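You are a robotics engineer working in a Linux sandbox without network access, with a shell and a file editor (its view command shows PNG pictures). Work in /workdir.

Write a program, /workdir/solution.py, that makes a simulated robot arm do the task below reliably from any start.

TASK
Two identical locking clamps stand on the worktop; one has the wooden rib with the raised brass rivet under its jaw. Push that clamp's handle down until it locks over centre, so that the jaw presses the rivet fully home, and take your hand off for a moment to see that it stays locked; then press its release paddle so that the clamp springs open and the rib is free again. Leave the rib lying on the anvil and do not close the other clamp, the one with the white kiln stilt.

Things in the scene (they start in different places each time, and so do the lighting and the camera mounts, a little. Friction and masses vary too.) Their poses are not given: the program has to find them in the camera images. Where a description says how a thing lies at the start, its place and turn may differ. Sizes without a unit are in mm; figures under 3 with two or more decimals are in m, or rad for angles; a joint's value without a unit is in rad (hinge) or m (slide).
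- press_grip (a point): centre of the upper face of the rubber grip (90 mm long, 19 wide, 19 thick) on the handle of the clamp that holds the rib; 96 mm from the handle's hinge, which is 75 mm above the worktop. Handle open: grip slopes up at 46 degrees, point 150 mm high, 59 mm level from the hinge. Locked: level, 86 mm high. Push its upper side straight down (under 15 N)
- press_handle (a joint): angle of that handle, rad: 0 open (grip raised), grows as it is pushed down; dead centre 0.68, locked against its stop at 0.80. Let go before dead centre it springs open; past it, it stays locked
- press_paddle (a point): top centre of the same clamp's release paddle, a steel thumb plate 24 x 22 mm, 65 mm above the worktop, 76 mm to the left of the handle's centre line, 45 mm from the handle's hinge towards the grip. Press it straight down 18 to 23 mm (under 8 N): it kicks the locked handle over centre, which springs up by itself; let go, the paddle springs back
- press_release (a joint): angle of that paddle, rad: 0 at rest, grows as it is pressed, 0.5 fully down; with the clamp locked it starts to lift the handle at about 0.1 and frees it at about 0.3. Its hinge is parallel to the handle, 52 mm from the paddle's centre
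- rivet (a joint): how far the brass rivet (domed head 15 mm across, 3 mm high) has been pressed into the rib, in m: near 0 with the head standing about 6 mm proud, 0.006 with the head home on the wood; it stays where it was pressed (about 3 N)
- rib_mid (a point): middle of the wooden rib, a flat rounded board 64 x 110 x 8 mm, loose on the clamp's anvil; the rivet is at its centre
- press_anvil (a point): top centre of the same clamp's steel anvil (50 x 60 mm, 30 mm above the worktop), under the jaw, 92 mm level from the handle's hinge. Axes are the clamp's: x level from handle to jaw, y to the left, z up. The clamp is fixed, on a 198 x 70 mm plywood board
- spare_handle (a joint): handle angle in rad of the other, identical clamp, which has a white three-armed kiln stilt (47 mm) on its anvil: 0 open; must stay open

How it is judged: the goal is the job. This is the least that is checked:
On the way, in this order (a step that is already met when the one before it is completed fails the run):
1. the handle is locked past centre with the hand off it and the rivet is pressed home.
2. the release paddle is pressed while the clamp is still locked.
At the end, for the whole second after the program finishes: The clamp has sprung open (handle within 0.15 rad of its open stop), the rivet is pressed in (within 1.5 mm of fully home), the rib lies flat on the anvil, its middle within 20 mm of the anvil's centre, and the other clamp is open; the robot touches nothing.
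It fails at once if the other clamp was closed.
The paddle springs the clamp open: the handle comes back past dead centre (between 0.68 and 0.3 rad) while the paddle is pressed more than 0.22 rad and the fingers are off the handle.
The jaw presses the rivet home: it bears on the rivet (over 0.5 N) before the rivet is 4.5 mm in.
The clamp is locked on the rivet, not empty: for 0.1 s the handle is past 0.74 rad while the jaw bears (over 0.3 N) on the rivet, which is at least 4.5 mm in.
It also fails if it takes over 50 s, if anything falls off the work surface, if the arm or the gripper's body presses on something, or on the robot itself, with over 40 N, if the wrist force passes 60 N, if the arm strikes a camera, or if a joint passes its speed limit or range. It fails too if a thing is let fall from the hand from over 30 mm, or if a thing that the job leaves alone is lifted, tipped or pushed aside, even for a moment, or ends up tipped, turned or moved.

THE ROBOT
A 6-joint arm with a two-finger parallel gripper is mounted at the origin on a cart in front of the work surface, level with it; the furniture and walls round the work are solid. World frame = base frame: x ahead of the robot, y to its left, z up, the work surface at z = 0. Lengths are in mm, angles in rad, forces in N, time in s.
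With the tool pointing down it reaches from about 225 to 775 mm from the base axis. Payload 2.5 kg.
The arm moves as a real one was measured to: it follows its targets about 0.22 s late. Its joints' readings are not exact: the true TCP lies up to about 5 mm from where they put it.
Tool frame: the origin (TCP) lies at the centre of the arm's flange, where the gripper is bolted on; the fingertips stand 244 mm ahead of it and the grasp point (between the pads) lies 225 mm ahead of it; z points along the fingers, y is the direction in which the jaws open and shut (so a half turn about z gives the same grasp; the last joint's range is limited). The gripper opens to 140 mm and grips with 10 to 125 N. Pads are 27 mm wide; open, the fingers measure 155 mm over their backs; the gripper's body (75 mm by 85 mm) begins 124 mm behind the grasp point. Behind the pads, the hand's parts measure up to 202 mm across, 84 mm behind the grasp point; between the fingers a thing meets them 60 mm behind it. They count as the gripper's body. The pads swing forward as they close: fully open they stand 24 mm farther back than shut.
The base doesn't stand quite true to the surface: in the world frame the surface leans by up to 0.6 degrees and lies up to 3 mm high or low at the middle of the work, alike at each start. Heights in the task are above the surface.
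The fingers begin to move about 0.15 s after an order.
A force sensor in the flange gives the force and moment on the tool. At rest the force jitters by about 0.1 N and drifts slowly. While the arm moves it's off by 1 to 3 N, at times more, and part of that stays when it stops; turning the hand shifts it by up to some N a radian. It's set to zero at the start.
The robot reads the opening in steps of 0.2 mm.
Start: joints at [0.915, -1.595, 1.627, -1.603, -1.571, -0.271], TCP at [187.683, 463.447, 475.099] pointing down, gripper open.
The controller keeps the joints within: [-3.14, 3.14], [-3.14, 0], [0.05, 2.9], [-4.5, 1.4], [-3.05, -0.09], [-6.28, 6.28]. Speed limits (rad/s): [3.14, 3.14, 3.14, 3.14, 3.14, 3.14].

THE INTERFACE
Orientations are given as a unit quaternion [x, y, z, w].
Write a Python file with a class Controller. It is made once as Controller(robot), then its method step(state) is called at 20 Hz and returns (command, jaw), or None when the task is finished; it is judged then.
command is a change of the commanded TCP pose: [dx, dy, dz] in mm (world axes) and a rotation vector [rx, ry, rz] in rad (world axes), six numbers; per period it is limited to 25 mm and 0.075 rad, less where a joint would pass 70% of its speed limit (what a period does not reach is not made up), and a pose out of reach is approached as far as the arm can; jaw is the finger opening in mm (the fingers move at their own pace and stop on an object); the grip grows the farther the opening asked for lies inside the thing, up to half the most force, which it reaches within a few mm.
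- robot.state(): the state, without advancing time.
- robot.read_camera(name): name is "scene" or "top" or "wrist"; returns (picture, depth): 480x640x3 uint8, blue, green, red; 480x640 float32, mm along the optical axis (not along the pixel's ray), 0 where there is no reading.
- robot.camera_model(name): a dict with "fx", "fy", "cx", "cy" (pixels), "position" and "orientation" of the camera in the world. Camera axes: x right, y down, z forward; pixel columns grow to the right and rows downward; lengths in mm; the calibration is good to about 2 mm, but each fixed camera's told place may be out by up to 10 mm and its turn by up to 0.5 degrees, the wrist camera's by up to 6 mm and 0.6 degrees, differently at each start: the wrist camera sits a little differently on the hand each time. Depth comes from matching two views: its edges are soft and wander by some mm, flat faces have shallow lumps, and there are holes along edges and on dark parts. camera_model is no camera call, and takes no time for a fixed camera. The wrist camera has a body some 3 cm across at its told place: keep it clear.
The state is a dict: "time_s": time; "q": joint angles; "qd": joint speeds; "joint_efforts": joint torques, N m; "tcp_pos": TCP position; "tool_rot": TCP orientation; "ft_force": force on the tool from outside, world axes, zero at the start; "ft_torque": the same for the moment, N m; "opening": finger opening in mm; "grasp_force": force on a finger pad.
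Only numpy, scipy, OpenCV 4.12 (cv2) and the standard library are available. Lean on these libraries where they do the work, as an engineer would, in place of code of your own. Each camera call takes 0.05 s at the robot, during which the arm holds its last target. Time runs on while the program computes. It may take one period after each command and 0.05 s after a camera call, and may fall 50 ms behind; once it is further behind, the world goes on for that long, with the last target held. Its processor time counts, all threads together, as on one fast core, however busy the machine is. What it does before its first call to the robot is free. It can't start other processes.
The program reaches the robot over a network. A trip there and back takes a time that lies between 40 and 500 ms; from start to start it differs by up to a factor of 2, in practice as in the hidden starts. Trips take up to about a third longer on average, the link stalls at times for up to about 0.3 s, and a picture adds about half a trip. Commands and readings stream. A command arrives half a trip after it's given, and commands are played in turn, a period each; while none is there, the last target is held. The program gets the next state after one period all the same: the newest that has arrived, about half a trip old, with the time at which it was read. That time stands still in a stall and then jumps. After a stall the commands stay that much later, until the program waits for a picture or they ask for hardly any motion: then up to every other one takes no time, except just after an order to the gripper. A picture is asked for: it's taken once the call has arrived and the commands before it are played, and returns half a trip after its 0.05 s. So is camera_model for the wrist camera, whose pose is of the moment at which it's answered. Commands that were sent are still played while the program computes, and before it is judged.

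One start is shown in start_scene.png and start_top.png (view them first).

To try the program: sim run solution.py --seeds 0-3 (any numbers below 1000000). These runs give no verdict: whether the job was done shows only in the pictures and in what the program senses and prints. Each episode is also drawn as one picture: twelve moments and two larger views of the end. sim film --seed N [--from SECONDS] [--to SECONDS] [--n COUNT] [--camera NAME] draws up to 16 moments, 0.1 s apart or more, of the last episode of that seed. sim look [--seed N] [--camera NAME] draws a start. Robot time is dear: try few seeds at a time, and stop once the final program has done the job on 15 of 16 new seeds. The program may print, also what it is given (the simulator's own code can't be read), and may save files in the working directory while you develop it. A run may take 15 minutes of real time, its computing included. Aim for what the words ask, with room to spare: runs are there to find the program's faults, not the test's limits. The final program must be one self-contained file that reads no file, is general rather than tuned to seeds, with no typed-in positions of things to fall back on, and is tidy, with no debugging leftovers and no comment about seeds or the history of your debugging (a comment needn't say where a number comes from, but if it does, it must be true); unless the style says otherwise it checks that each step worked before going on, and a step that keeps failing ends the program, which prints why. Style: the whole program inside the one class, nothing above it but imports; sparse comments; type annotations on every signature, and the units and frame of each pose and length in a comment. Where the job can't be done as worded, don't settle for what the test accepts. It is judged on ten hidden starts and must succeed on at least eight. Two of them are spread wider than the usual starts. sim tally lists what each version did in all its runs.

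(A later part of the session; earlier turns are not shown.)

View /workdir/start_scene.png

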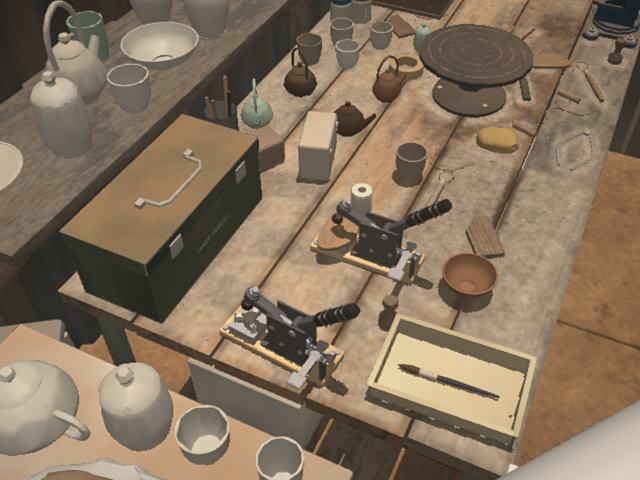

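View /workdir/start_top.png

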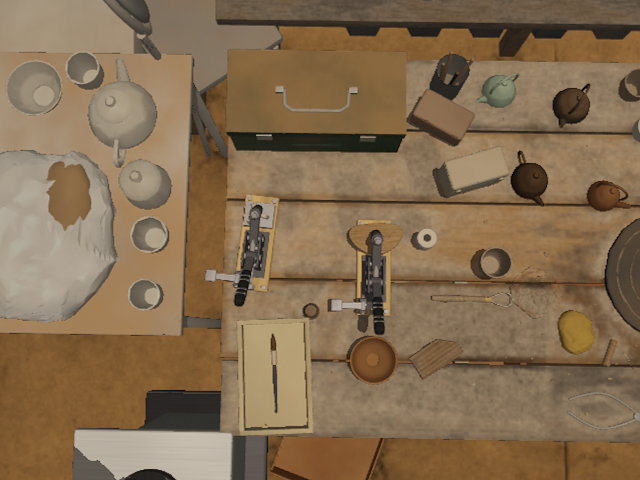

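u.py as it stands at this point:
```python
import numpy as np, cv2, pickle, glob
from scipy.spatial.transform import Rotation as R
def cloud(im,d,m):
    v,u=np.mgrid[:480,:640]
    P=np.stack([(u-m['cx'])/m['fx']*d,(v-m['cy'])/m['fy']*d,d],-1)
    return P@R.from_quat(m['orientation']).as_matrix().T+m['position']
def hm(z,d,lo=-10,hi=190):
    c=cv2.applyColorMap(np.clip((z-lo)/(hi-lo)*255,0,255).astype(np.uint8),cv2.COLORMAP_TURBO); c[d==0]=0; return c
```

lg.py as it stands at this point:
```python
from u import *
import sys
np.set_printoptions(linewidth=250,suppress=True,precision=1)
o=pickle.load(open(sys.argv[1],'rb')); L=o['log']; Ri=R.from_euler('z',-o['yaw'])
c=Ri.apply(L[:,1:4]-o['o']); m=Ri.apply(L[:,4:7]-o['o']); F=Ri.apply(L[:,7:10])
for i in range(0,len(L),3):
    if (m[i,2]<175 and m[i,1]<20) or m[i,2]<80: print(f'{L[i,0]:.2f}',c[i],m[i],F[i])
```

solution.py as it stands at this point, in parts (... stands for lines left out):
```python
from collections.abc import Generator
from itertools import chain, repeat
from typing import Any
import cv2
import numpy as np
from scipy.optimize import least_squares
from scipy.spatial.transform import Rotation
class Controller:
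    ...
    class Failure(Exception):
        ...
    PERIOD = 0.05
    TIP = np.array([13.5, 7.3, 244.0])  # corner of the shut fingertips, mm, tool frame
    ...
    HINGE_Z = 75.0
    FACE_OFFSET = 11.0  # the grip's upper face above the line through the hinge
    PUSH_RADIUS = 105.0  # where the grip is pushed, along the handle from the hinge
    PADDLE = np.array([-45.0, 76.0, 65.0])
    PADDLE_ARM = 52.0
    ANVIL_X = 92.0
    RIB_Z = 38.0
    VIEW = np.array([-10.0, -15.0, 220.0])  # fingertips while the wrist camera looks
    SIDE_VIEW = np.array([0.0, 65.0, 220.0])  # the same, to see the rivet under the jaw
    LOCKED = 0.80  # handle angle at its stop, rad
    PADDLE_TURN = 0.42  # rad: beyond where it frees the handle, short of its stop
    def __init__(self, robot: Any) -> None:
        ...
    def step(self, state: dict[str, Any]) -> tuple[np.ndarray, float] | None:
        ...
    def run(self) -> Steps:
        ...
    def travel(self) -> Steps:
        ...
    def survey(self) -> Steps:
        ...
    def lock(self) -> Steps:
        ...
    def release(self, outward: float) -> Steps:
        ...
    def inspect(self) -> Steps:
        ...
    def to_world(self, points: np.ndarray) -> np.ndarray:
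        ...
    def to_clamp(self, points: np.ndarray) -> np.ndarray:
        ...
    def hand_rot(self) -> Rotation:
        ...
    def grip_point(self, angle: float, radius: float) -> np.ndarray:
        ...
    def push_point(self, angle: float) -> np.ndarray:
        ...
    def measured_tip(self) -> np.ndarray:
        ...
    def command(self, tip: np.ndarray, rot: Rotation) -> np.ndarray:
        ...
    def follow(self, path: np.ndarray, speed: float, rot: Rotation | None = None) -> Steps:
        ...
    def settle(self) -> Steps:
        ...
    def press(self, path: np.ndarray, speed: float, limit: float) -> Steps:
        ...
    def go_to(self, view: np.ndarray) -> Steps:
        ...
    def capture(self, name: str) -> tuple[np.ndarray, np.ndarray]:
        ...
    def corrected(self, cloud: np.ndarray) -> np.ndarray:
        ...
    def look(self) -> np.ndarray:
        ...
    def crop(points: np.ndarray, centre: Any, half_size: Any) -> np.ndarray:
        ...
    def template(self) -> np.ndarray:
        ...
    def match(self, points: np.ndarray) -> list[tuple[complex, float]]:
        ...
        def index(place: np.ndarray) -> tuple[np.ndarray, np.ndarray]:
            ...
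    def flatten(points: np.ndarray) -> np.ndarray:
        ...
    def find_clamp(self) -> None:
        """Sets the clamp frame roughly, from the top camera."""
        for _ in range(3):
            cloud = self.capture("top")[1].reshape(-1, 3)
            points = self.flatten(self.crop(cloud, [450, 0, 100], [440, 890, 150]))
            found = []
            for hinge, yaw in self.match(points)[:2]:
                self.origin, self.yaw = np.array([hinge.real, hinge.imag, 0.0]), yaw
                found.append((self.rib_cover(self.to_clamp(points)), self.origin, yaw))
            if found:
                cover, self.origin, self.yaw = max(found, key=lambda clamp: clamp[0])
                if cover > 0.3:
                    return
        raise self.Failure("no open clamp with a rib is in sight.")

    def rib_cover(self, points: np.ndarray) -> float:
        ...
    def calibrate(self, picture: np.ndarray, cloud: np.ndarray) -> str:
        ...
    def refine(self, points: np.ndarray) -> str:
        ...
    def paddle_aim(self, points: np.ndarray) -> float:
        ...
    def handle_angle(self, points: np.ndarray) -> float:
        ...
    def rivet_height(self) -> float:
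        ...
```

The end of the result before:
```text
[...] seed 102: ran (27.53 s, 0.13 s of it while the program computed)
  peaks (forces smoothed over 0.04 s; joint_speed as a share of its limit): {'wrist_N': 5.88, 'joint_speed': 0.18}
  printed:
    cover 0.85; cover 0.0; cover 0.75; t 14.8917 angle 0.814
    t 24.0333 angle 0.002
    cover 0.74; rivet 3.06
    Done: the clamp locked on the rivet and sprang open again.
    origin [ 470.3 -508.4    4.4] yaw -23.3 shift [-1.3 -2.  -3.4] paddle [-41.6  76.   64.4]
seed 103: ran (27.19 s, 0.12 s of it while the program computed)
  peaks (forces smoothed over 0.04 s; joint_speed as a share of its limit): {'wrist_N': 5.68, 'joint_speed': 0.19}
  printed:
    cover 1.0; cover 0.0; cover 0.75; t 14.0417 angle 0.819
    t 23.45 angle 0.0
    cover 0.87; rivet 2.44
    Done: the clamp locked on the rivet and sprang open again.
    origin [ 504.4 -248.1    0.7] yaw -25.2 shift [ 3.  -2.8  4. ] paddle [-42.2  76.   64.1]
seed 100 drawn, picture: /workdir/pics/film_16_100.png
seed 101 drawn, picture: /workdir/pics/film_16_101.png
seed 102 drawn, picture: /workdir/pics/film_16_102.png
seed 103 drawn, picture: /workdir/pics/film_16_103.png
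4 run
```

```bash
cd /workdir; cat > lg2.py <<'E'
from u import *
import sys
np.set_printoptions(linewidth=250,suppress=True,precision=1)
for f in sys.argv[1:]:
    o=pickle.load(open(f,'rb')); L=o['log']; Ri=R.from_euler('z',-o['yaw'])
    m=Ri.apply(L[:,4:7]-o['o']); F=Ri.apply(L[:,7:10]); print(f)
    for name,k,zs in (('handle',(m[:,1]<20)&(m[:,2]<175),np.arange(112,86,-2)),('paddle',(m[:,1]>60)&(m[:,2]<75),np.arange(68,42,-2))):
        i=np.nonzero(k)[0]; i=i[:m[i,2].argmin()+1]; f0=F[i[:6]].mean(0)
        print('  ',name,'min z %.1f'%m[i,2].min(),' '.join('%d:%.1f'%(z,np.linalg.norm(F[i][abs(m[i,2]-z)<1].mean(0)-f0)) for z in zs if (abs(m[i,2]-z)<1).any()))
E
python3 lg2.py $(ls -t d/r*.pkl | head -4); sim film --seed 102 --from 16 --to 22 --n 12 --camera wrist
```

```text
d/r504_248.pkl
   handle min z 90.3 112:0.6 110:1.4 108:0.3 106:0.4 104:0.7 102:0.4 100:0.4 98:0.5 96:0.5 94:0.7 92:0.6 90:0.4
   paddle min z 45.9 68:1.2 66:1.5 64:2.4 62:3.7 60:3.7 58:3.8 56:2.9 54:2.7 52:2.5 50:2.6 48:2.5 46:2.7
d/r520_395.pkl
   handle min z 90.3 112:1.6 110:1.2 108:1.2 106:1.3 104:0.4 102:0.4 100:0.4 98:0.8 96:0.8 94:1.1 92:0.7 90:0.2
   paddle min z 46.5 68:0.9 66:1.1 64:1.8 62:2.8 60:2.5 58:2.6 56:2.3 54:1.9 52:2.1 50:2.4 48:2.3 46:2.8
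d/r470_508.pkl
   handle min z 90.3 112:1.0 110:0.7 108:0.5 106:0.7 104:0.6 102:0.8 100:0.4 98:0.3 96:0.4 94:0.7 92:0.7 90:0.5
   paddle min z 46.1 68:0.6 66:1.1 64:1.5 62:1.9 60:3.2 58:3.1 56:2.6 54:2.7 52:2.1 50:2.0 48:2.6 46:2.5
d/r524_305.pkl
   handle min z 90.3 112:1.8 110:2.0 108:0.7 106:0.6 104:0.6 102:0.7 100:0.4 98:0.7 96:0.8 94:0.7 92:0.9 90:0.8
   paddle min z 45.9 68:0.3 66:0.4 64:1.2 62:1.4 60:2.4 58:2.8 56:2.9 54:2.6 52:2.2 50:2.1 48:1.8 46:2.2
picture: /workdir/pics/part_0_102.png
```

View /workdir/pics/part_0_102.png

```bash
cd /workdir; sed -i 's/if cover > 0.3:/if cover > 0.15:/' solution.py; cat solution.py; awk 'length>100' solution.py
```

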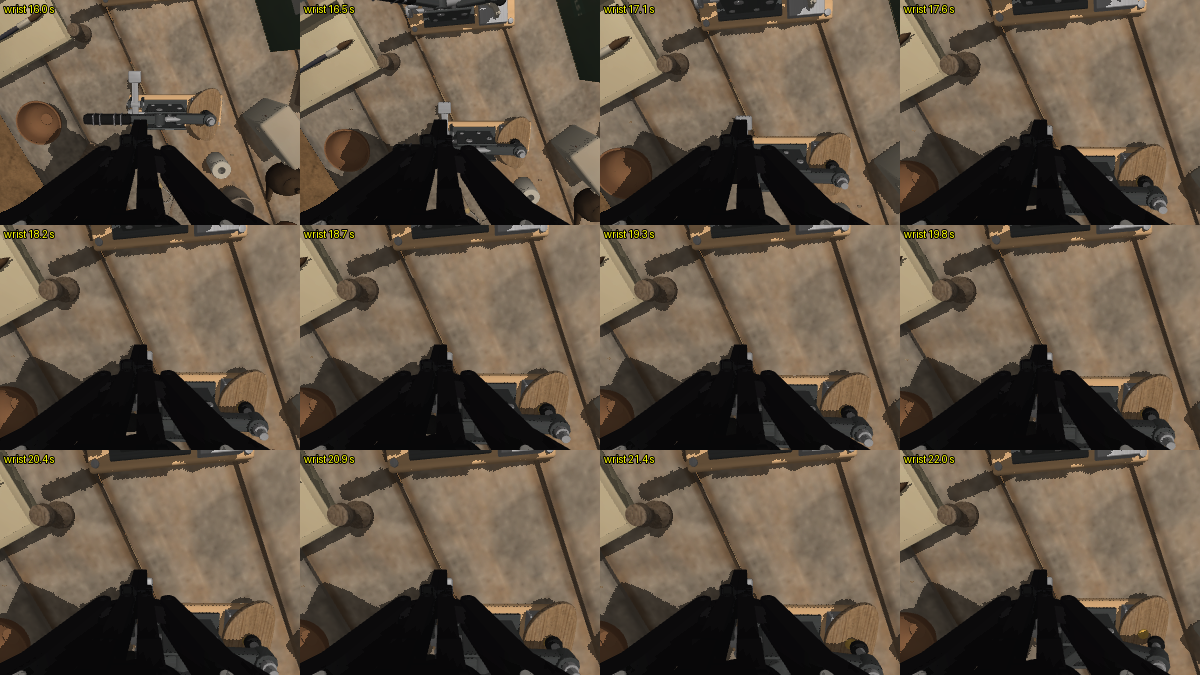

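```text
from collections.abc import Generator
from itertools import chain, repeat
from typing import Any

import cv2
import numpy as np
from scipy.optimize import least_squares
from scipy.spatial.transform import Rotation


class Controller:
    """Locks the clamp that holds the rib, then springs it open with its paddle.

    Lengths are in mm, angles in rad, forces in N, times in s. World frame: the robot's base.
    Clamp frame: origin on the worktop under the handle's hinge, x to the jaw, y left, z up.
    Tool frame: origin at the flange, z along the fingers, y along the jaws' travel.
    """

    class Failure(Exception):
        """A step that cannot be completed."""

    Steps = Generator[np.ndarray, None, Any]  # yields TCP changes: mm and rad, world axes

    PERIOD = 0.05
    TIP = np.array([13.5, 7.3, 244.0])  # corner of the shut fingertips, mm, tool frame

    # Positions and lengths in mm, clamp frame.
    HINGE_Z = 75.0
    FACE_OFFSET = 11.0  # the grip's upper face above the line through the hinge
    PUSH_RADIUS = 105.0  # where the grip is pushed, along the handle from the hinge
    PADDLE = np.array([-45.0, 76.0, 65.0])
    PADDLE_ARM = 52.0
    ANVIL_X = 92.0
    RIB_Z = 38.0
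    VIEW = np.array([-10.0, -15.0, 220.0])  # fingertips while the wrist camera looks
    SIDE_VIEW = np.array([0.0, 65.0, 220.0])  # the same, to see the rivet under the jaw

    LOCKED = 0.80  # handle angle at its stop, rad
    PADDLE_TURN = 0.42  # rad: beyond where it frees the handle, short of its stop

    def __init__(self, robot: Any) -> None:
        self.robot = robot
        self.state: dict[str, Any] = {}
        self.tip = np.zeros(3)  # commanded fingertip centre, mm, world frame
        self.rot = Rotation.identity()  # commanded tool orientation, world frame
        self.origin = np.zeros(3)  # the clamp frame's origin, mm, world frame
        self.yaw = 0.0  # the clamp frame's turn about world z, rad
        self.paddle = self.PADDLE.copy()  # mm, clamp frame
        self.camera_shift = np.zeros(3)  # correction of wrist camera points, mm, tool frame
        self.steps = self.run()

    def step(self, state: dict[str, Any]) -> tuple[np.ndarray, float] | None:
        self.state = state
        try:
            return next(self.steps), 0.0
        except StopIteration:
            print("Done: the clamp locked on the rivet and sprang open again.")
        except self.Failure as failure:
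            print(f"Stopped: {failure}")
        return None

    # The job

    def run(self) -> Steps:
        self.rot = Rotation.from_quat(self.state["tool_rot"])
        self.tip = self.measured_tip()
        yield np.zeros(6)
        self.find_clamp()
        yield from self.travel()
        yield from self.survey()
        points = yield from self.lock()
        yield from self.release(self.paddle_aim(points))
        yield from self.inspect()

    def travel(self) -> Steps:
        """Swings round the base to the viewing place, well above the things."""
        goal = self.to_world(self.VIEW)
        bearing = np.linspace(np.arctan2(*self.tip[1::-1]), np.arctan2(*goal[1::-1]), 40)
        radius = np.linspace(np.hypot(*self.tip[:2]), np.hypot(*goal[:2]), 40)
        hop = 50.0 * np.sqrt(np.sin(np.linspace(0, np.pi, 40)).clip(0))
        height = np.linspace(self.tip[2], goal[2], 40) + hop
        path = np.c_[radius * np.cos(bearing), radius * np.sin(bearing), height]
        yield from self.follow(path, 320.0, self.hand_rot())
        yield from self.settle()

    def survey(self) -> Steps:
        for _ in range(3):
            picture, cloud = self.capture("wrist")
            problem = self.calibrate(picture, cloud) or self.refine(self.corrected(cloud))
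            if not problem:
                return
            yield from self.go_to(self.VIEW)
        raise self.Failure(problem)

    def lock(self) -> Steps:
        """Pushes the handle along its arc; returns the points seen then (mm, clamp frame)."""
        arc = np.array([self.push_point(angle) for angle in np.linspace(0.0, 0.6, 20)])
        for angle in (0.76, 0.78, 0.80):
            yield from self.follow(arc[:1] + [0, 0, 15], 120.0, self.hand_rot())
            yield from self.settle()
            if (yield from self.press(arc, 35.0, 15.0)):
                yield from self.press(self.push_point(angle)[None], 9.0, 10.0)
            yield from self.go_to(self.VIEW)
            points = self.look()
            if self.handle_angle(points) > 0.72:
                return points
        raise self.Failure("the handle does not stay locked.")

    def release(self, outward: float) -> Steps:
        """Presses the paddle with the fingertips centred `outward` mm beyond its middle."""
        top = self.to_world(self.paddle + [0, outward, 0])
        stroke = (self.PADDLE_ARM + outward - self.TIP[0]) * np.sin(self.PADDLE_TURN)
        for extra in (0.0, 2.5):
            above = np.r_[top[:2], self.tip[2]]
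            yield from self.follow(np.array([above, top + [0, 0, 8]]), 150.0)
            yield from self.settle()
            yield from self.press(top[None] - [0, 0, stroke + extra], 9.0, 8.0)
            yield from self.go_to(self.VIEW)
            points = self.look()
            if self.handle_angle(points) < 0.15:
                if self.rib_cover(points) < 0.3:
                    raise self.Failure("the rib no longer lies on the anvil.")
                return
        raise self.Failure("the paddle does not spring the clamp open.")

    def inspect(self) -> Steps:
        yield from self.go_to(self.SIDE_VIEW)
        for _ in range(2):
            height = self.rivet_height()
            if height < 4.0:
                return
        if np.isnan(height):
            raise self.Failure("the clamp is open again, but the rivet cannot be seen.")
        raise self.Failure(f"the rivet's head is still {height:.1f} mm above the rib.")

    # Geometry

    def to_world(self, points: np.ndarray) -> np.ndarray:
        """Clamp frame to world frame, mm."""
        return Rotation.from_euler("z", self.yaw).apply(points) + self.origin

    def to_clamp(self, points: np.ndarray) -> np.ndarray:
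        """World frame to clamp frame, mm."""
        return Rotation.from_euler("z", -self.yaw).apply(points - self.origin)

    def hand_rot(self) -> Rotation:
        """World frame: fingers down, pads across the handle, camera on the paddle's side."""
        return Rotation.from_euler("xz", [np.pi, self.yaw + np.pi / 2])

    def grip_point(self, angle: float, radius: float) -> np.ndarray:
        """A point of the grip's upper face at a handle angle; mm, clamp frame."""
        sin, cos = np.sin(self.LOCKED - angle), np.cos(self.LOCKED - angle)
        return np.array([self.FACE_OFFSET * sin - radius * cos, 0.0,
                         self.HINGE_Z + radius * sin + self.FACE_OFFSET * cos])

    def push_point(self, angle: float) -> np.ndarray:
        """Fingertip centre whose edge holds the handle at an angle; mm, world frame."""
        return self.to_world(self.grip_point(angle, self.PUSH_RADIUS) + [self.TIP[1], 0, 0])

    def measured_tip(self) -> np.ndarray:
        """Fingertip centre by the joint readings; mm, world frame."""
        ahead = Rotation.from_quat(self.state["tool_rot"]).apply([0, 0, self.TIP[2]])
        return self.state["tcp_pos"] + ahead

    # Motion

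    def command(self, tip: np.ndarray, rot: Rotation) -> np.ndarray:
        """The TCP change that takes the fingertips to a pose (mm, world frame)."""
        back = [0, 0, -self.TIP[2]]
        shift = tip + rot.apply(back) - self.tip - self.rot.apply(back)
        turn = (rot * self.rot.inv()).as_rotvec()
        self.tip, self.rot = tip, rot
        return np.r_[shift, turn]

    def follow(self, path: np.ndarray, speed: float, rot: Rotation | None = None) -> Steps:
        """Moves the fingertips through points (mm, world frame) at up to a speed in mm/s."""
        path = np.vstack([self.tip, path])
        along = np.r_[0, np.cumsum(np.linalg.norm(np.diff(path, axis=0), axis=1))]
        start = self.rot
        turn = np.zeros(3) if rot is None else (rot * start.inv()).as_rotvec()
        duration = max(along[-1] / speed, np.linalg.norm(turn) / 0.7)
        cruise = np.ones(int(duration / self.PERIOD) + 1)
        progress = np.cumsum(np.convolve(cruise, np.ones(2 + int(speed / 30))))
        for share in progress / progress[-1]:
            tip = np.array([np.interp(share * along[-1], along, axis) for axis in path.T])
            yield self.command(tip, Rotation.from_rotvec(share * turn) * start)

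    def settle(self) -> Steps:
        deadline = self.state["time_s"] + 3.0
        while np.linalg.norm(self.measured_tip() - self.tip) > 0.4:
            if self.state["time_s"] > deadline:
                raise self.Failure("the arm does not reach its target.")
            yield np.zeros(6)

    def press(self, path: np.ndarray, speed: float, limit: float) -> Steps:
        """Follows a path (mm, world frame); returns False if the force passes a limit in N."""
        rest = self.state["ft_force"].copy()
        for command in chain(self.follow(path, speed), repeat(np.zeros(6), 30)):
            yield command
            if np.linalg.norm(self.state["ft_force"] - rest) > limit:
                return False
            if np.linalg.norm(self.measured_tip() - path[-1]) < 0.6:
                break
        return True

    def go_to(self, view: np.ndarray) -> Steps:
        """Lifts the fingertips straight up, then moves them to a place (mm, clamp frame)."""
        goal = self.to_world(view)
        above = np.r_[self.tip[:2], goal[2] - 5.0]
        yield from self.follow(np.array([above, goal]), 160.0, self.hand_rot())
        yield from self.settle()

    # Perception

    def capture(self, name: str) -> tuple[np.ndarray, np.ndarray]:
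        """A picture and each pixel's point (mm, world frame; NaN without a reading)."""
        picture, depth = self.robot.read_camera(name)
        model = self.robot.camera_model(name)
        rows, cols = np.indices(depth.shape)
        rays = np.dstack([(cols - model["cx"]) / model["fx"], (rows - model["cy"]) / model["fy"],
                          np.ones(depth.shape)])
        rays = rays @ Rotation.from_quat(model["orientation"]).as_matrix().T
        return picture, rays * np.where(depth > 0, depth, np.nan)[..., None] + model["position"]

    def corrected(self, cloud: np.ndarray) -> np.ndarray:
        """The wrist camera's valid points, its mounting error taken out; mm, world frame."""
        return cloud[np.isfinite(cloud[..., 2])] + self.rot.apply(self.camera_shift)

    def look(self) -> np.ndarray:
        """The wrist camera's points; mm, clamp frame."""
        return self.to_clamp(self.corrected(self.capture("wrist")[1]))

    @staticmethod
    def crop(points: np.ndarray, centre: Any, half_size: Any) -> np.ndarray:
        """The points in a box; mm, in the points' frame."""
        return points[(np.abs(points - centre) < half_size).all(axis=1)]

    def template(self) -> np.ndarray:
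        """An open clamp's upper surface as the top camera sees it; mm, clamp frame."""
        grip = [self.grip_point(0.0, radius) - [0, 0, 4] for radius in range(40, 130, 12)]
        body = [(0, 0, 84), (15, 0, 68), (35, 0, 75), (50, 0, 80), (65, 0, 87), (78, 0, 102)]
        paddle = [(self.PADDLE[0], y, 52) for y in (40, 58, 76)]
        beside = [(x, y, 3) for x in (-85, -10, 20) for y in (-36, 36)] + [(-45, -36, 3)]
        return np.array(grip + body + paddle + beside)

    def match(self, points: np.ndarray) -> list[tuple[complex, float]]:
        """Open clamps among points (mm, world frame): hinge as x + iy in mm, and yaw."""
        cell, reach = 3.0, 900.0
        size = int(2 * reach / cell)

        def index(place: np.ndarray) -> tuple[np.ndarray, np.ndarray]:
            return tuple(((axis + reach) / cell).astype(int).clip(0, size - 1)
                         for axis in (place.real, place.imag))

        heights = np.full((size, size), np.nan, np.float32)
        heights[index(points[:, 0] + 1j * points[:, 1])] = points[:, 2]
        known = np.nan_to_num(heights, nan=-99.0)
        heights = np.where(np.isnan(heights), cv2.dilate(known, np.ones((3, 3))), heights)

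        # Only narrow things of the right height can be the middle of a grip.
        grip_x, _, grip_z = self.grip_point(0.0, 96.0)
        narrow = cv2.morphologyEx(heights, cv2.MORPH_TOPHAT, np.ones((15, 15))) > 60
        grips = (np.argwhere(narrow & (abs(heights - grip_z) < 16)) + 0.5) * cell - reach
        grips = grips[:, 0] + 1j * grips[:, 1]
        yaws = np.radians(np.arange(-180, 180, 3))
        axes = np.exp(1j * yaws)
        hinges = grips[:, None] - grip_x * axes
        costs = np.zeros(hinges.shape)
        template = self.template()
        for x, y, z in template:
            seen = heights[index(hinges + axes * complex(x, y))]
            costs += np.where(seen < -90, 15, np.minimum(abs(seen - z), 30)) / len(template)

        clamps = []
        while costs.size and costs.min() < 13.0:
            i, j = np.unravel_index(costs.argmin(), costs.shape)
            clamps.append((hinges[i, j], yaws[j]))
            costs[abs(grips - grips[i]) < 50] = np.inf
        return clamps

    @staticmethod
    def flatten(points: np.ndarray) -> np.ndarray:
        """Points (mm, world frame) with their heights taken above the worktop's plane."""
        low = points[abs(points[:, 2]) < 40][::25]
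        fit = least_squares(lambda p: low[:, :2] @ p[:2] + p[2] - low[:, 2],
                            [0, 0, np.median(low[:, 2])], loss="cauchy", f_scale=3.0, x_scale="jac")
        return np.c_[points[:, :2], points[:, 2] - points[:, :2] @ fit.x[:2] - fit.x[2]]

    def find_clamp(self) -> None:
        """Sets the clamp frame roughly, from the top camera."""
        for _ in range(3):
            cloud = self.capture("top")[1].reshape(-1, 3)
            points = self.flatten(self.crop(cloud, [450, 0, 100], [440, 890, 150]))
            found = []
            for hinge, yaw in self.match(points)[:2]:
                self.origin, self.yaw = np.array([hinge.real, hinge.imag, 0.0]), yaw
                found.append((self.rib_cover(self.to_clamp(points)), self.origin, yaw))
            if found:
                cover, self.origin, self.yaw = max(found, key=lambda clamp: clamp[0])
                if cover > 0.15:
                    return
        raise self.Failure("no open clamp with a rib is in sight.")

    def rib_cover(self, points: np.ndarray) -> float:
        """Share at rib height on the barer side of the anvil; points in mm, clamp frame."""
        shares = []
        for side in (-1, 1):
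            patch = self.crop(points, [self.ANVIL_X + 3, side * 39, 0], [12, 7, 70])
            shares.append(np.sum(abs(patch[:, 2] - self.RIB_Z) < 14) / max(len(patch), 10))
        return min(shares)

    def calibrate(self, picture: np.ndarray, cloud: np.ndarray) -> str:
        """Finds the wrist camera's mounting error from the shut fingertips; returns any problem."""
        flange = self.tip - self.rot.apply([0, 0, self.TIP[2]])
        points = (cloud - flange) @ self.rot.as_matrix()
        near = (abs(points - [self.TIP[0], 0, 238]) < [18, 20, 30]).all(axis=2)
        shank = near & (points[..., 2] < 230)
        if shank.sum() < 100:
            return "the fingertips are not seen."
        brightness = picture.max(axis=2)
        dark = brightness < np.median(brightness[shank]) + 20.0
        side = np.median(points[shank & dark, 0])
        # Depth is soft at edges, so the outline is taken where its rays meet the pads' side.
        camera = self.rot.inv().apply(self.robot.camera_model("wrist")["position"] - flange)
        rays = points[near & dark] - camera
        face = camera + rays * (side - camera[0]) / rays[:, :1]
        middle = np.percentile(face[:, 1], [3, 97]).mean()
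        end = np.sort(face[:, 2])[-5] + 1.0
        self.camera_shift = np.array([self.TIP[0] - side, -middle, self.TIP[2] - end])
        return "" if abs(self.camera_shift).max() < 14 else "the fingertips look misplaced."

    def refine(self, points: np.ndarray) -> str:
        """Fits the clamp frame to close-up points (mm, world frame); returns any problem."""
        points = self.crop(points, self.origin, [220, 220, 205])
        ground = self.crop(self.to_clamp(points), [0, 0, 0], [170, 120, 22])
        ground = ground[abs(ground[:, 1]) > 45]
        if len(ground) < 500:
            return "the worktop is not seen."
        self.origin[2] += np.median(ground[:, 2])
        for width in (36, 18):
            local = self.to_clamp(points)
            grip = self.crop(local, [-60, 0, 150], [50, width, 25])
            screw = self.crop(local, [80, 0, 118], [35, width, 13])
            if min(len(grip), len(screw)) < 40:
                return "the clamp's grip or jaw is not seen."
            grip_y, screw_y = (np.percentile(p[:, 1], [8, 92]).mean() for p in (grip, screw))
            ridge = grip[abs(grip[:, 1] - grip_y) < 5]
            face_x, _, face_z = self.grip_point(0.0, 96.0)
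            grip_x = np.median(ridge[:, 0] + (ridge[:, 2] - face_z) / np.tan(self.LOCKED))
            turn = np.arctan2(screw_y - grip_y, np.median(screw[:, 0]) - grip_x)
            self.origin = self.to_world(np.array([grip_x - face_x * np.cos(turn),
                                                  grip_y - face_x * np.sin(turn), 0.0]))
            self.yaw += turn
        local = self.to_clamp(points)
        plate = self.crop(local, self.PADDLE, [18, 12, 4])
        if len(plate) < 150:
            return "the release paddle is not seen."
        self.paddle = np.array([np.median(plate[:, 0]), self.PADDLE[1], np.median(plate[:, 2])])
        return "" if self.rib_cover(local) > 0.3 else "there is no rib on this clamp."

    def paddle_aim(self, points: np.ndarray) -> float:
        """How far beyond the paddle's middle to press, in mm; points in mm, clamp frame.

        Outward puts the fingertips' inner edge on the plate, as far as there is room for the hand.
        """
        local = points - self.paddle
        behind_tip = local[:, 2] + 20.0  # with the paddle down
        half_length = np.interp(behind_tip, [45, 55, 140], [13, 42, 56])
        half_width = np.interp(behind_tip, [40, 50], [self.TIP[0], 21])
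        beside = (local[:, 1] > 18) & (abs(local[:, 0]) < half_length)
        beside &= (behind_tip > 0) & (behind_tip < 150)
        room = np.sort((local[:, 1] - half_width)[beside])
        return float(np.clip(room[20] - 6.0, 0.0, 7.0)) if len(room) > 20 else 7.0

    def handle_angle(self, points: np.ndarray) -> float:
        """The handle's angle in rad from points in mm, clamp frame; NaN if it is not seen."""
        spine = self.crop(points, [-80, 0, 135], [70, 6, 62]) - [0, 0, self.HINGE_Z]
        radius = np.hypot(spine[:, 0], spine[:, 2])
        on_grip = (radius > 65) & (radius < 130)
        if on_grip.sum() < 30:
            return np.nan
        rise = np.arctan2(spine[on_grip, 2], -spine[on_grip, 0])
        return self.LOCKED - np.median(rise - np.arcsin(self.FACE_OFFSET / radius[on_grip]))

    def rivet_height(self) -> float:
        """Typical height in mm of the rivet's dome above the rib; NaN if it is not seen."""
        picture, cloud = self.capture("wrist")
        saturation = cv2.cvtColor(picture, cv2.COLOR_BGR2HSV)[np.isfinite(cloud[..., 2]), 1]
        points = self.to_clamp(self.corrected(cloud))
        inside = (abs(points - [self.ANVIL_X, 0, self.RIB_Z + 4]) < [20, 22, 12]).all(axis=1)
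        if inside.sum() < 200:
            return np.nan
        points, saturation = points[inside], saturation[inside]
        brass = saturation > np.median(saturation) + 40
        if brass.sum() < 25:
            return np.nan
        return np.median(points[brass, 2]) - np.median(points[~brass, 2])
```

```bash
cd /workdir; python3 lg.py d/r470_508.pkl | awk '$1>20'; sim film --seed 102 --from 20.5 --to 22.0 --n 16 --camera scene
```

```text
20.03 [-41.6  83.   52.7] [-41.4  83.3  56.4] [0.7 2.  2.2]
20.18 [-41.6  83.   51.4] [-41.4  83.2  55. ] [-0.1  1.6  1.9]
20.27 [-41.6  83.   50. ] [-41.4  83.2  54.3] [0.2 1.9 2.3]
20.48 [-41.6  83.   48.7] [-41.4  83.1  52.4] [-0.   1.   1.8]
20.64 [-41.6  83.   47.4] [-41.4  83.   51.5] [-0.   0.8  2.5]
20.79 [-41.6  83.   46.1] [-41.4  83.   50.4] [-0.1  0.2  2. ]
20.93 [-41.6  83.   45.8] [-41.4  82.9  49.3] [ 0.3 -0.1  2.4]
21.09 [-41.6  83.   45.8] [-41.4  82.8  47.9] [ 0.4 -0.4  2.3]
21.24 [-41.6  83.   45.8] [-41.4  82.8  46.8] [ 0.2 -0.3  2.9]
21.39 [-41.6  83.   47. ] [-41.4  82.8  46.3] [ 0.  -0.1  2.6]
21.54 [-41.6  83.   57. ] [-41.4  82.8  46.1] [0.1 0.1 2.6]
21.69 [-41.6  83.   77. ] [-41.5  82.9  46.8] [0.2 0.6 1.4]
21.83 [-41.6  83.  100.3] [-41.6  83.3  52. ] [ 0.1  2.5 -0.2]
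21.99 [-41.6  83.  123.6] [-41.5  83.   66.8] [-0.2  0.9 -0.8]
picture: /workdir/pics/part_1_102.png
```

View /workdir/pics/part_1_102.png

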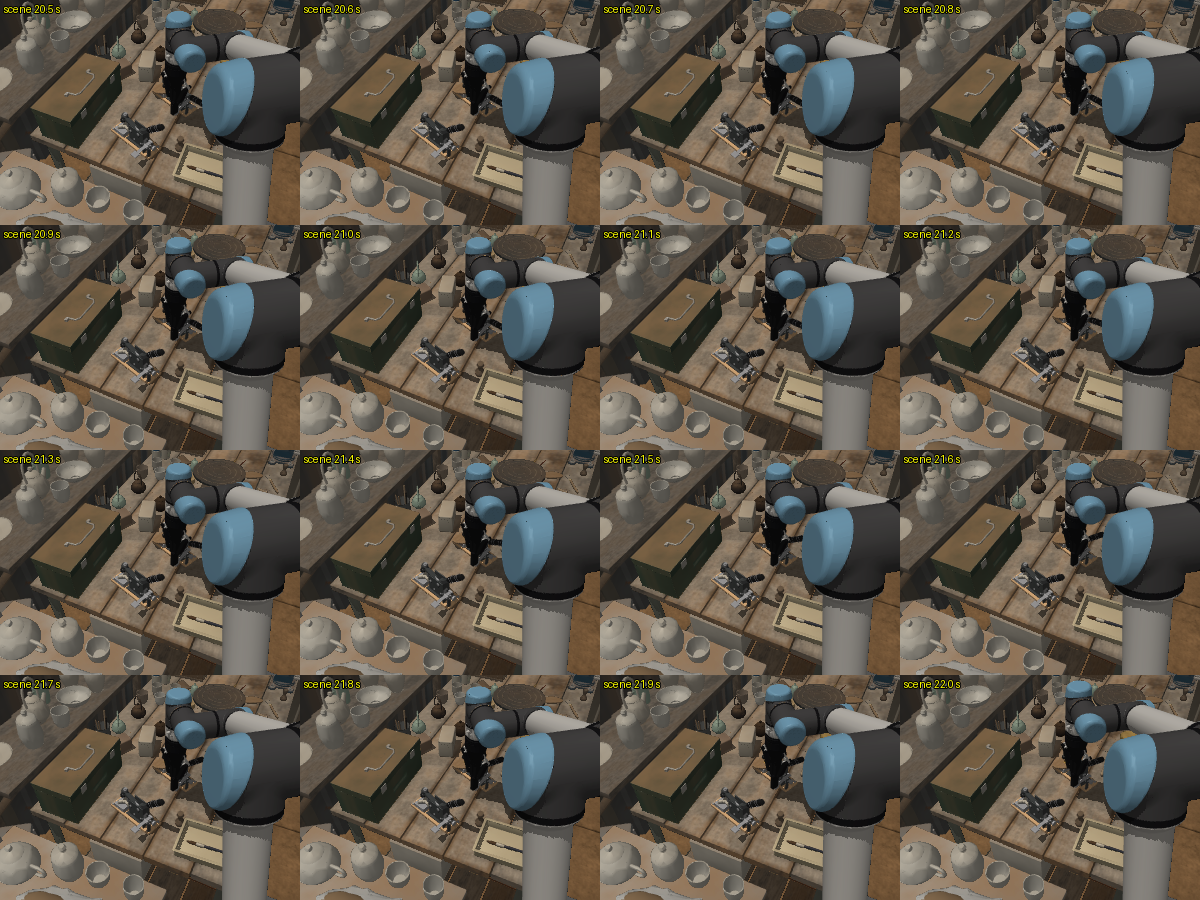

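```bash
cd /workdir; python3 - <<'E'
s=open('/workdir/solution.py').read()
def rep(a,b):
    global s
    assert a in s,a
    s=s.replace(a,b)
rep("PADDLE_TURN = 0.42","PADDLE_TURN = 0.45")
rep('''            yield from self.press(top[None] - [0, 0, stroke + extra], 9.0, 8.0)
''','''            if (yield from self.press(top[None] - [0, 0, stroke + extra], 9.0, 8.0)):
                yield from repeat(np.zeros(6), 10)  # held while the handle swings up
''')
rep("np.arctan2(*self.tip[1::-1]), np.arctan2(*goal[1::-1]), 40)","np.arctan2(self.tip[1], self.tip[0]), np.arctan2(goal[1], goal[0]), 40)")
rep("hinge as x + iy in mm, and yaw.","hinge as x + iy in mm, yaw in rad.")
rep('''    def survey(self) -> Steps:
''','''    def survey(self) -> Steps:
        """Fixes the clamp frame from close up."""
''')
rep('''    def inspect(self) -> Steps:
''','''    def inspect(self) -> Steps:
        """Checks that the rivet is home: its head is 3 mm high."""
''')
open('/workdir/solution.py','w').write(s)
E
awk 'length>100' solution.py; sim run solution.py --seeds 200-203
```

```text
        bearing = np.linspace(np.arctan2(self.tip[1], self.tip[0]), np.arctan2(goal[1], goal[0]), 40)
seed 200: ran (26.69 s, 0.12 s of it while the program computed)
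  peaks (forces smoothed over 0.04 s; joint_speed as a share of its limit): {'wrist_N': 6.38, 'joint_speed': 0.19}
  printed:
    Done: the clamp locked on the rivet and sprang open again.
seed 201: ran (28.15 s, 0.15 s of it while the program computed)
  peaks (forces smoothed over 0.04 s; joint_speed as a share of its limit): {'wrist_N': 5.35, 'joint_speed': 0.2}
  printed:
    Done: the clamp locked on the rivet and sprang open again.
seed 202: ran (26.85 s, 0.12 s of it while the program computed)
  peaks (forces smoothed over 0.04 s; joint_speed as a share of its limit): {'wrist_N': 6.45, 'joint_speed': 0.21}
  printed:
    Done: the clamp locked on the rivet and sprang open again.
seed 203: ran (27.82 s, 0.07 s of it while the program computed)
  peaks (forces smoothed over 0.04 s; joint_speed as a share of its limit): {'wrist_N': 5.7, 'joint_speed': 0.2}
  printed:
    Done: the clamp locked on the rivet and sprang open again.
seed 200 drawn, picture: /workdir/pics/film_20_200.png
seed 201 drawn, picture: /workdir/pics/film_20_201.png
seed 202 drawn, picture: /workdir/pics/film_20_202.png
seed 203 drawn, picture: /workdir/pics/film_20_203.png
4 run
```

```bash
cd /workdir; sim run solution.py --seeds 204-209 | grep -v drawn
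```

View /workdir/pics/film_20_201.png

```text
seed 204: ran (28.67 s, 0.12 s of it while the program computed)
  peaks (forces smoothed over 0.04 s; joint_speed as a share of its limit): {'wrist_N': 6.23, 'joint_speed': 0.21}
  printed:
    Done: the clamp locked on the rivet and sprang open again.
seed 205: ran (27.86 s, 0.12 s of it while the program computed)
  peaks (forces smoothed over 0.04 s; joint_speed as a share of its limit): {'wrist_N': 5.33, 'joint_speed': 0.19}
  printed:
    Done: the clamp locked on the rivet and sprang open again.
seed 206: ran (27.18 s, 0.12 s of it while the program computed)
  peaks (forces smoothed over 0.04 s; joint_speed as a share of its limit): {'wrist_N': 6.53, 'joint_speed': 0.19}
  printed:
    Done: the clamp locked on the rivet and sprang open again.
seed 207: ran (26.57 s, 0.13 s of it while the program computed)
  peaks (forces smoothed over 0.04 s; joint_speed as a share of its limit): {'wrist_N': 5.59, 'joint_speed': 0.2}
  printed:
    Done: the clamp locked on the rivet and sprang open again.
seed 208: ran (27.26 s, 0.05 s of it while the program computed)
  peaks (forces smoothed over 0.04 s; joint_speed as a share of its limit): {'wrist_N': 6.04, 'joint_speed': 0.19}
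  printed:
    Done: the clamp locked on the rivet and sprang open again.
seed 209: ran (28.1 s, 0.07 s of it while the program computed)
  peaks (forces smoothed over 0.04 s; joint_speed as a share of its limit): {'wrist_N': 6.43, 'joint_speed': 0.18}
  printed:
    Done: the clamp locked on the rivet and sprang open again.
6 run
```

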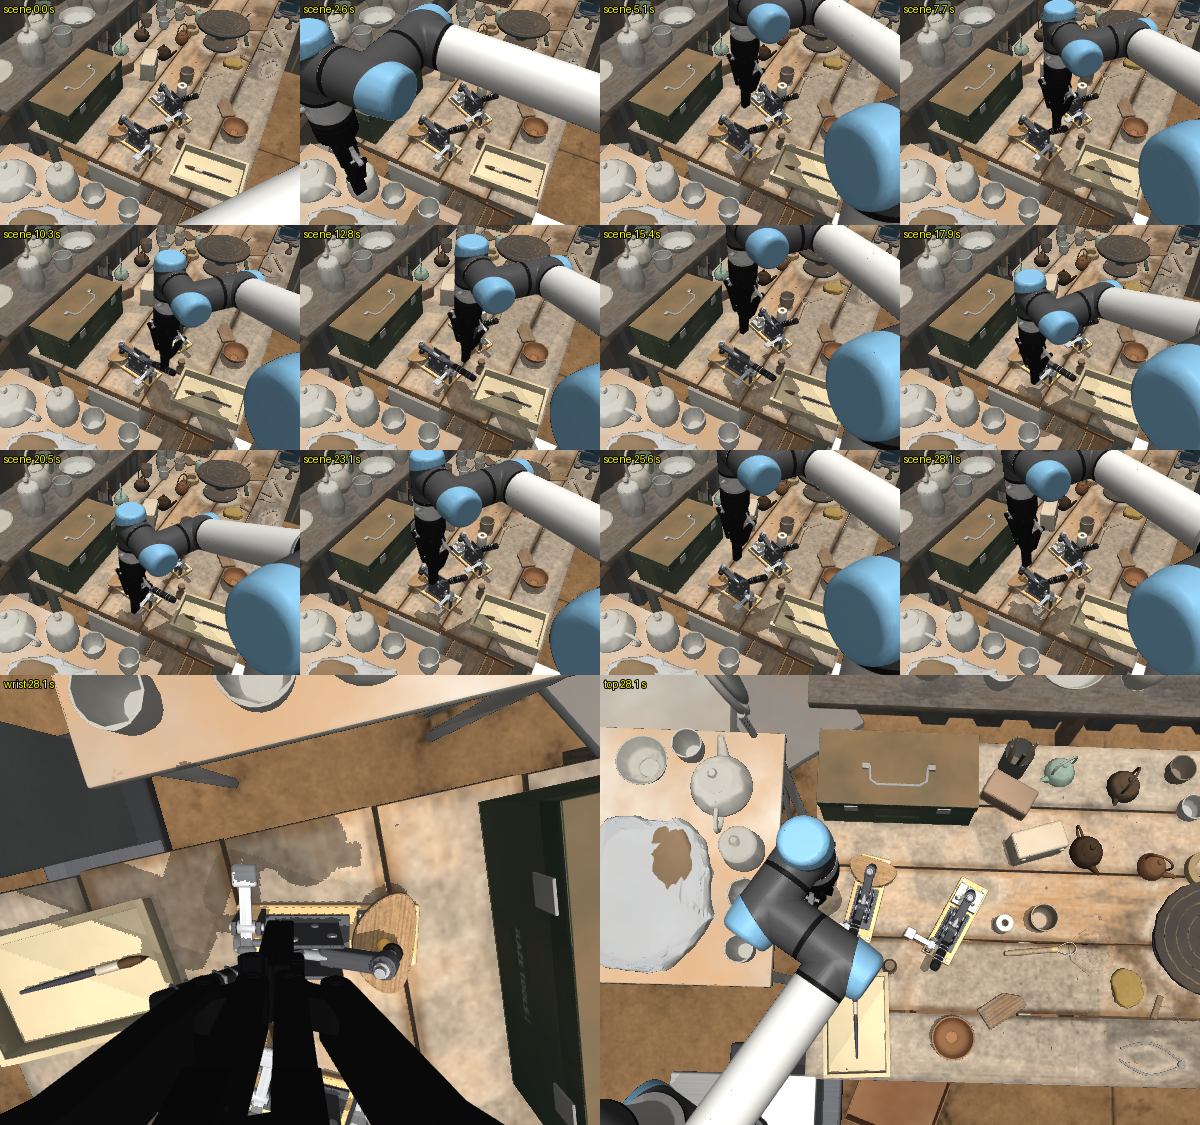

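```bash
cd /workdir; sim run solution.py --seeds 210-215 | grep -v drawn; sim tally; python3 - <<'E'
import cv2,glob,numpy as np
I=[]
for s in range(200,216):
    i=cv2.imread(sorted(glob.glob(f'pics/film_*_{s}.png'))[-1]); I.append(np.hstack([i[480:660,660:870][:180], cv2.resize(i[780:1050,150:480],(220,180))]) if 0 else np.vstack([np.hstack([i[40:205,80:260],i[490:655,980:1160]]),cv2.resize(i[790:1030,130:490],(360,240))]))
cv2.imwrite('m.png',np.vstack([np.hstack(I[k:k+4]) for k in range(0,16,4)]))
E
```

View /workdir/m.png

```text
seed 210: ran (28.03 s, 0.13 s of it while the program computed)
  peaks (forces smoothed over 0.04 s; joint_speed as a share of its limit): {'wrist_N': 5.86, 'joint_speed': 0.2}
  printed:
    Done: the clamp locked on the rivet and sprang open again.
seed 211: ran (28.29 s, 0.14 s of it while the program computed)
  peaks (forces smoothed over 0.04 s; joint_speed as a share of its limit): {'wrist_N': 6.26, 'joint_speed': 0.21}
  printed:
    Done: the clamp locked on the rivet and sprang open again.
seed 212: ran (27.62 s, 0.13 s of it while the program computed)
  peaks (forces smoothed over 0.04 s; joint_speed as a share of its limit): {'wrist_N': 6.12, 'joint_speed': 0.21}
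  printed:
    Done: the clamp locked on the rivet and sprang open again.
seed 213: ran (27.85 s, 0.13 s of it while the program computed)
  peaks (forces smoothed over 0.04 s; joint_speed as a share of its limit): {'wrist_N': 6.19, 'joint_speed': 0.18}
  printed:
    Done: the clamp locked on the rivet and sprang open again.
seed 214: ran (26.52 s, 0.07 s of it while the program computed)
  peaks (forces smoothed over 0.04 s; joint_speed as a share of its limit): {'wrist_N': 5.8, 'joint_speed': 0.23}
  printed:
    Done: the clamp locked on the rivet and sprang open again.
seed 215: ran (28.33 s, 0.11 s of it while the program computed)
  peaks (forces smoothed over 0.04 s; joint_speed as a share of its limit): {'wrist_N': 6.23, 'joint_speed': 0.2}
  printed:
    Done: the clamp locked on the rivet and sprang open again.
6 run
version 1, probe.py: 4 runs, on seeds 1-4; peak wrist force 0 N, highest fall 0 mm, largest shift of a thing to be left alone 0 mm
version 2, probe2.py: 3 runs, on seeds 1-3; peak wrist force 1 N, highest fall 0 mm, largest shift of a thing to be left alone 0 mm
version 3, dev.py: 2 runs, on seeds 1-2; peak wrist force 6 N, highest fall 0 mm, largest shift of a thing to be left alone 0 mm
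version 4, dev.py: 3 runs, on seeds 14,19-20; peak wrist force 6 N, highest fall 0 mm, largest shift of a thing to be left alone 0 mm
version 5, dev.py: 4 runs, on seeds 100-103; peak wrist force 6 N, highest fall 0 mm, largest shift of a thing to be left alone 0 mm
version 6, solution.py as it stands: 16 runs, on seeds 200-215; peak wrist force 6 N, highest fall 0 mm, largest shift of a thing to be left alone 0 mm
```

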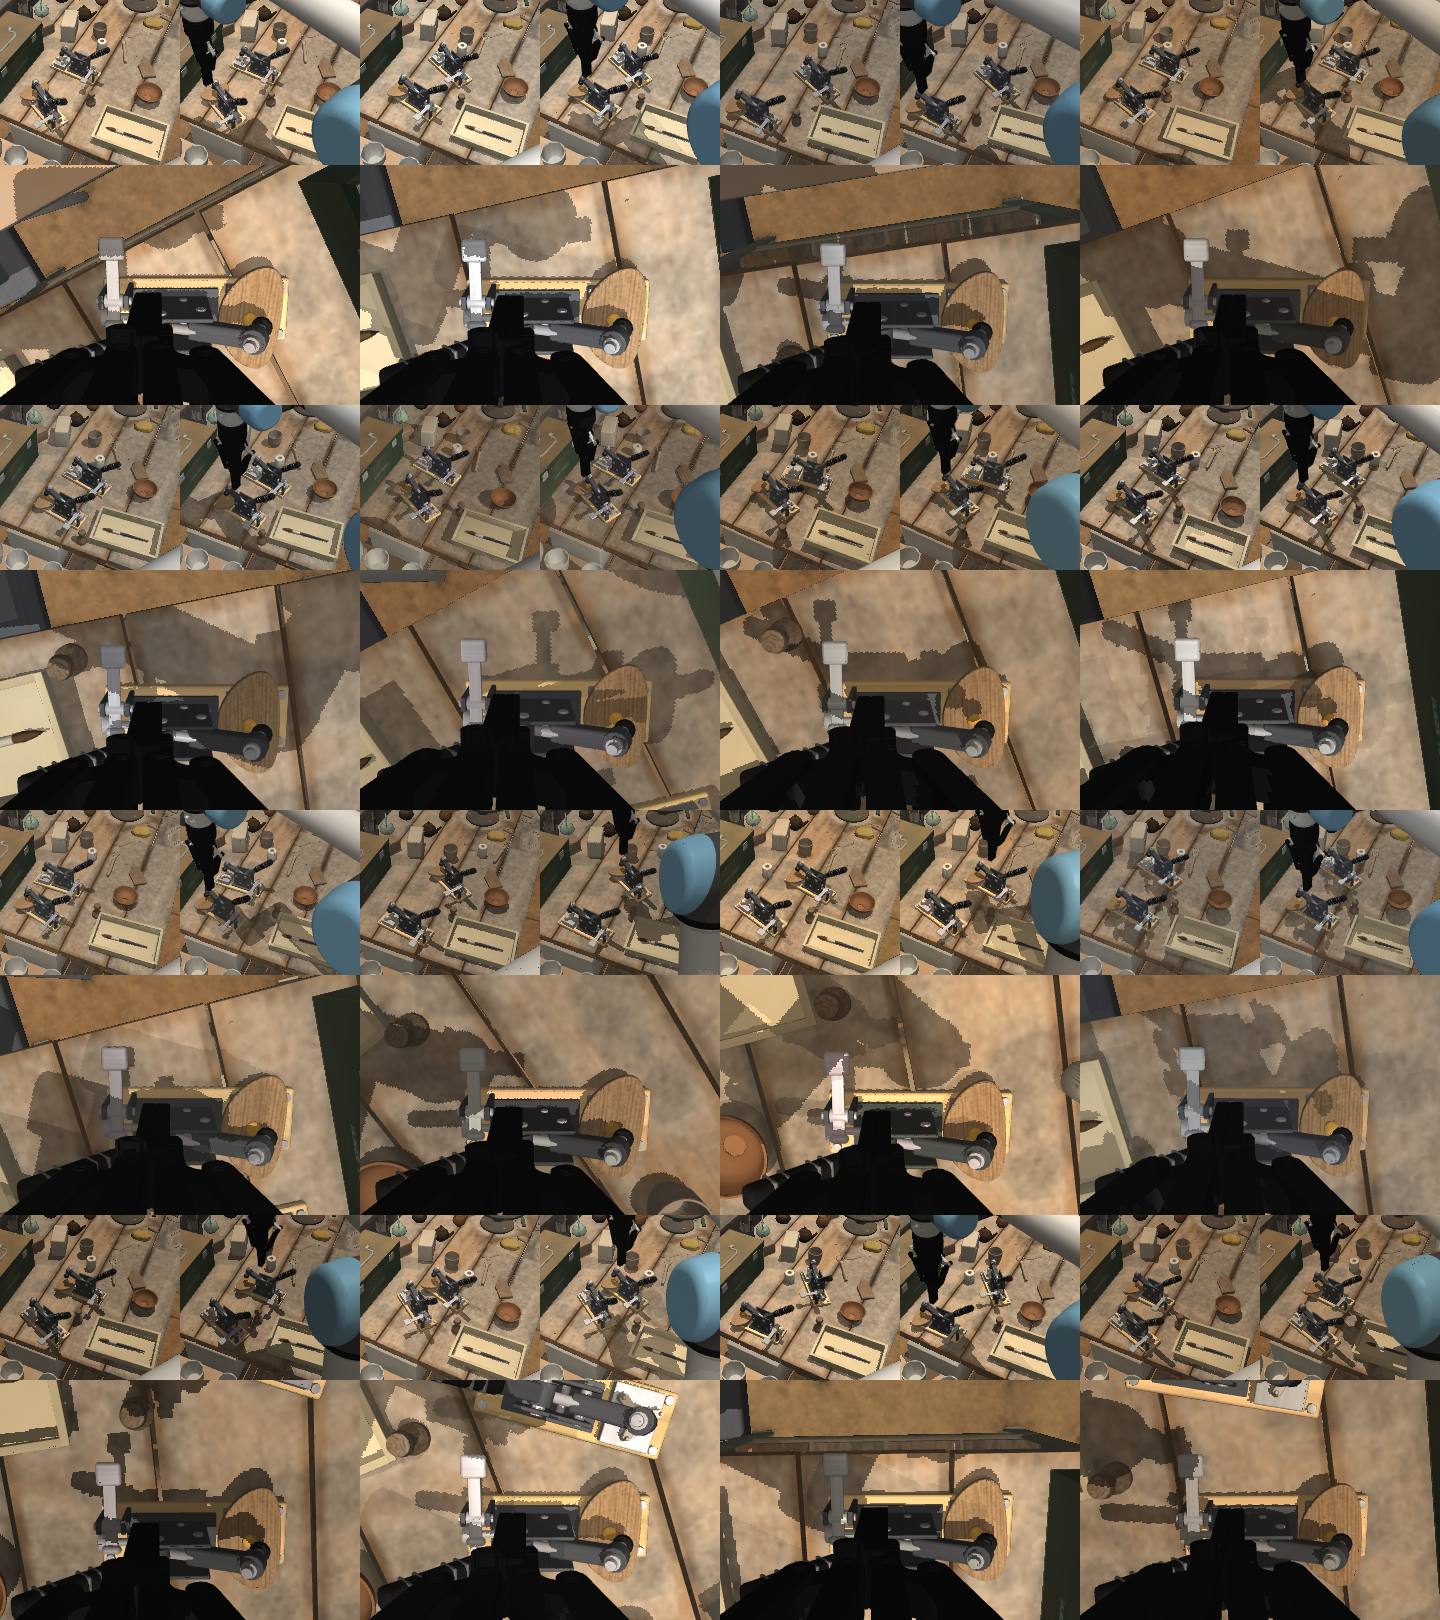

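```bash
cd /workdir; rm -rf a1.py a2.py a3.py off.py off2.py lg.py lg2.py u.py probe.py probe2.py dev.py wrap.txt m.png m2.png d __pycache__; ls
```

```text
pics
solution.py
start_scene.png
start_top.png
```

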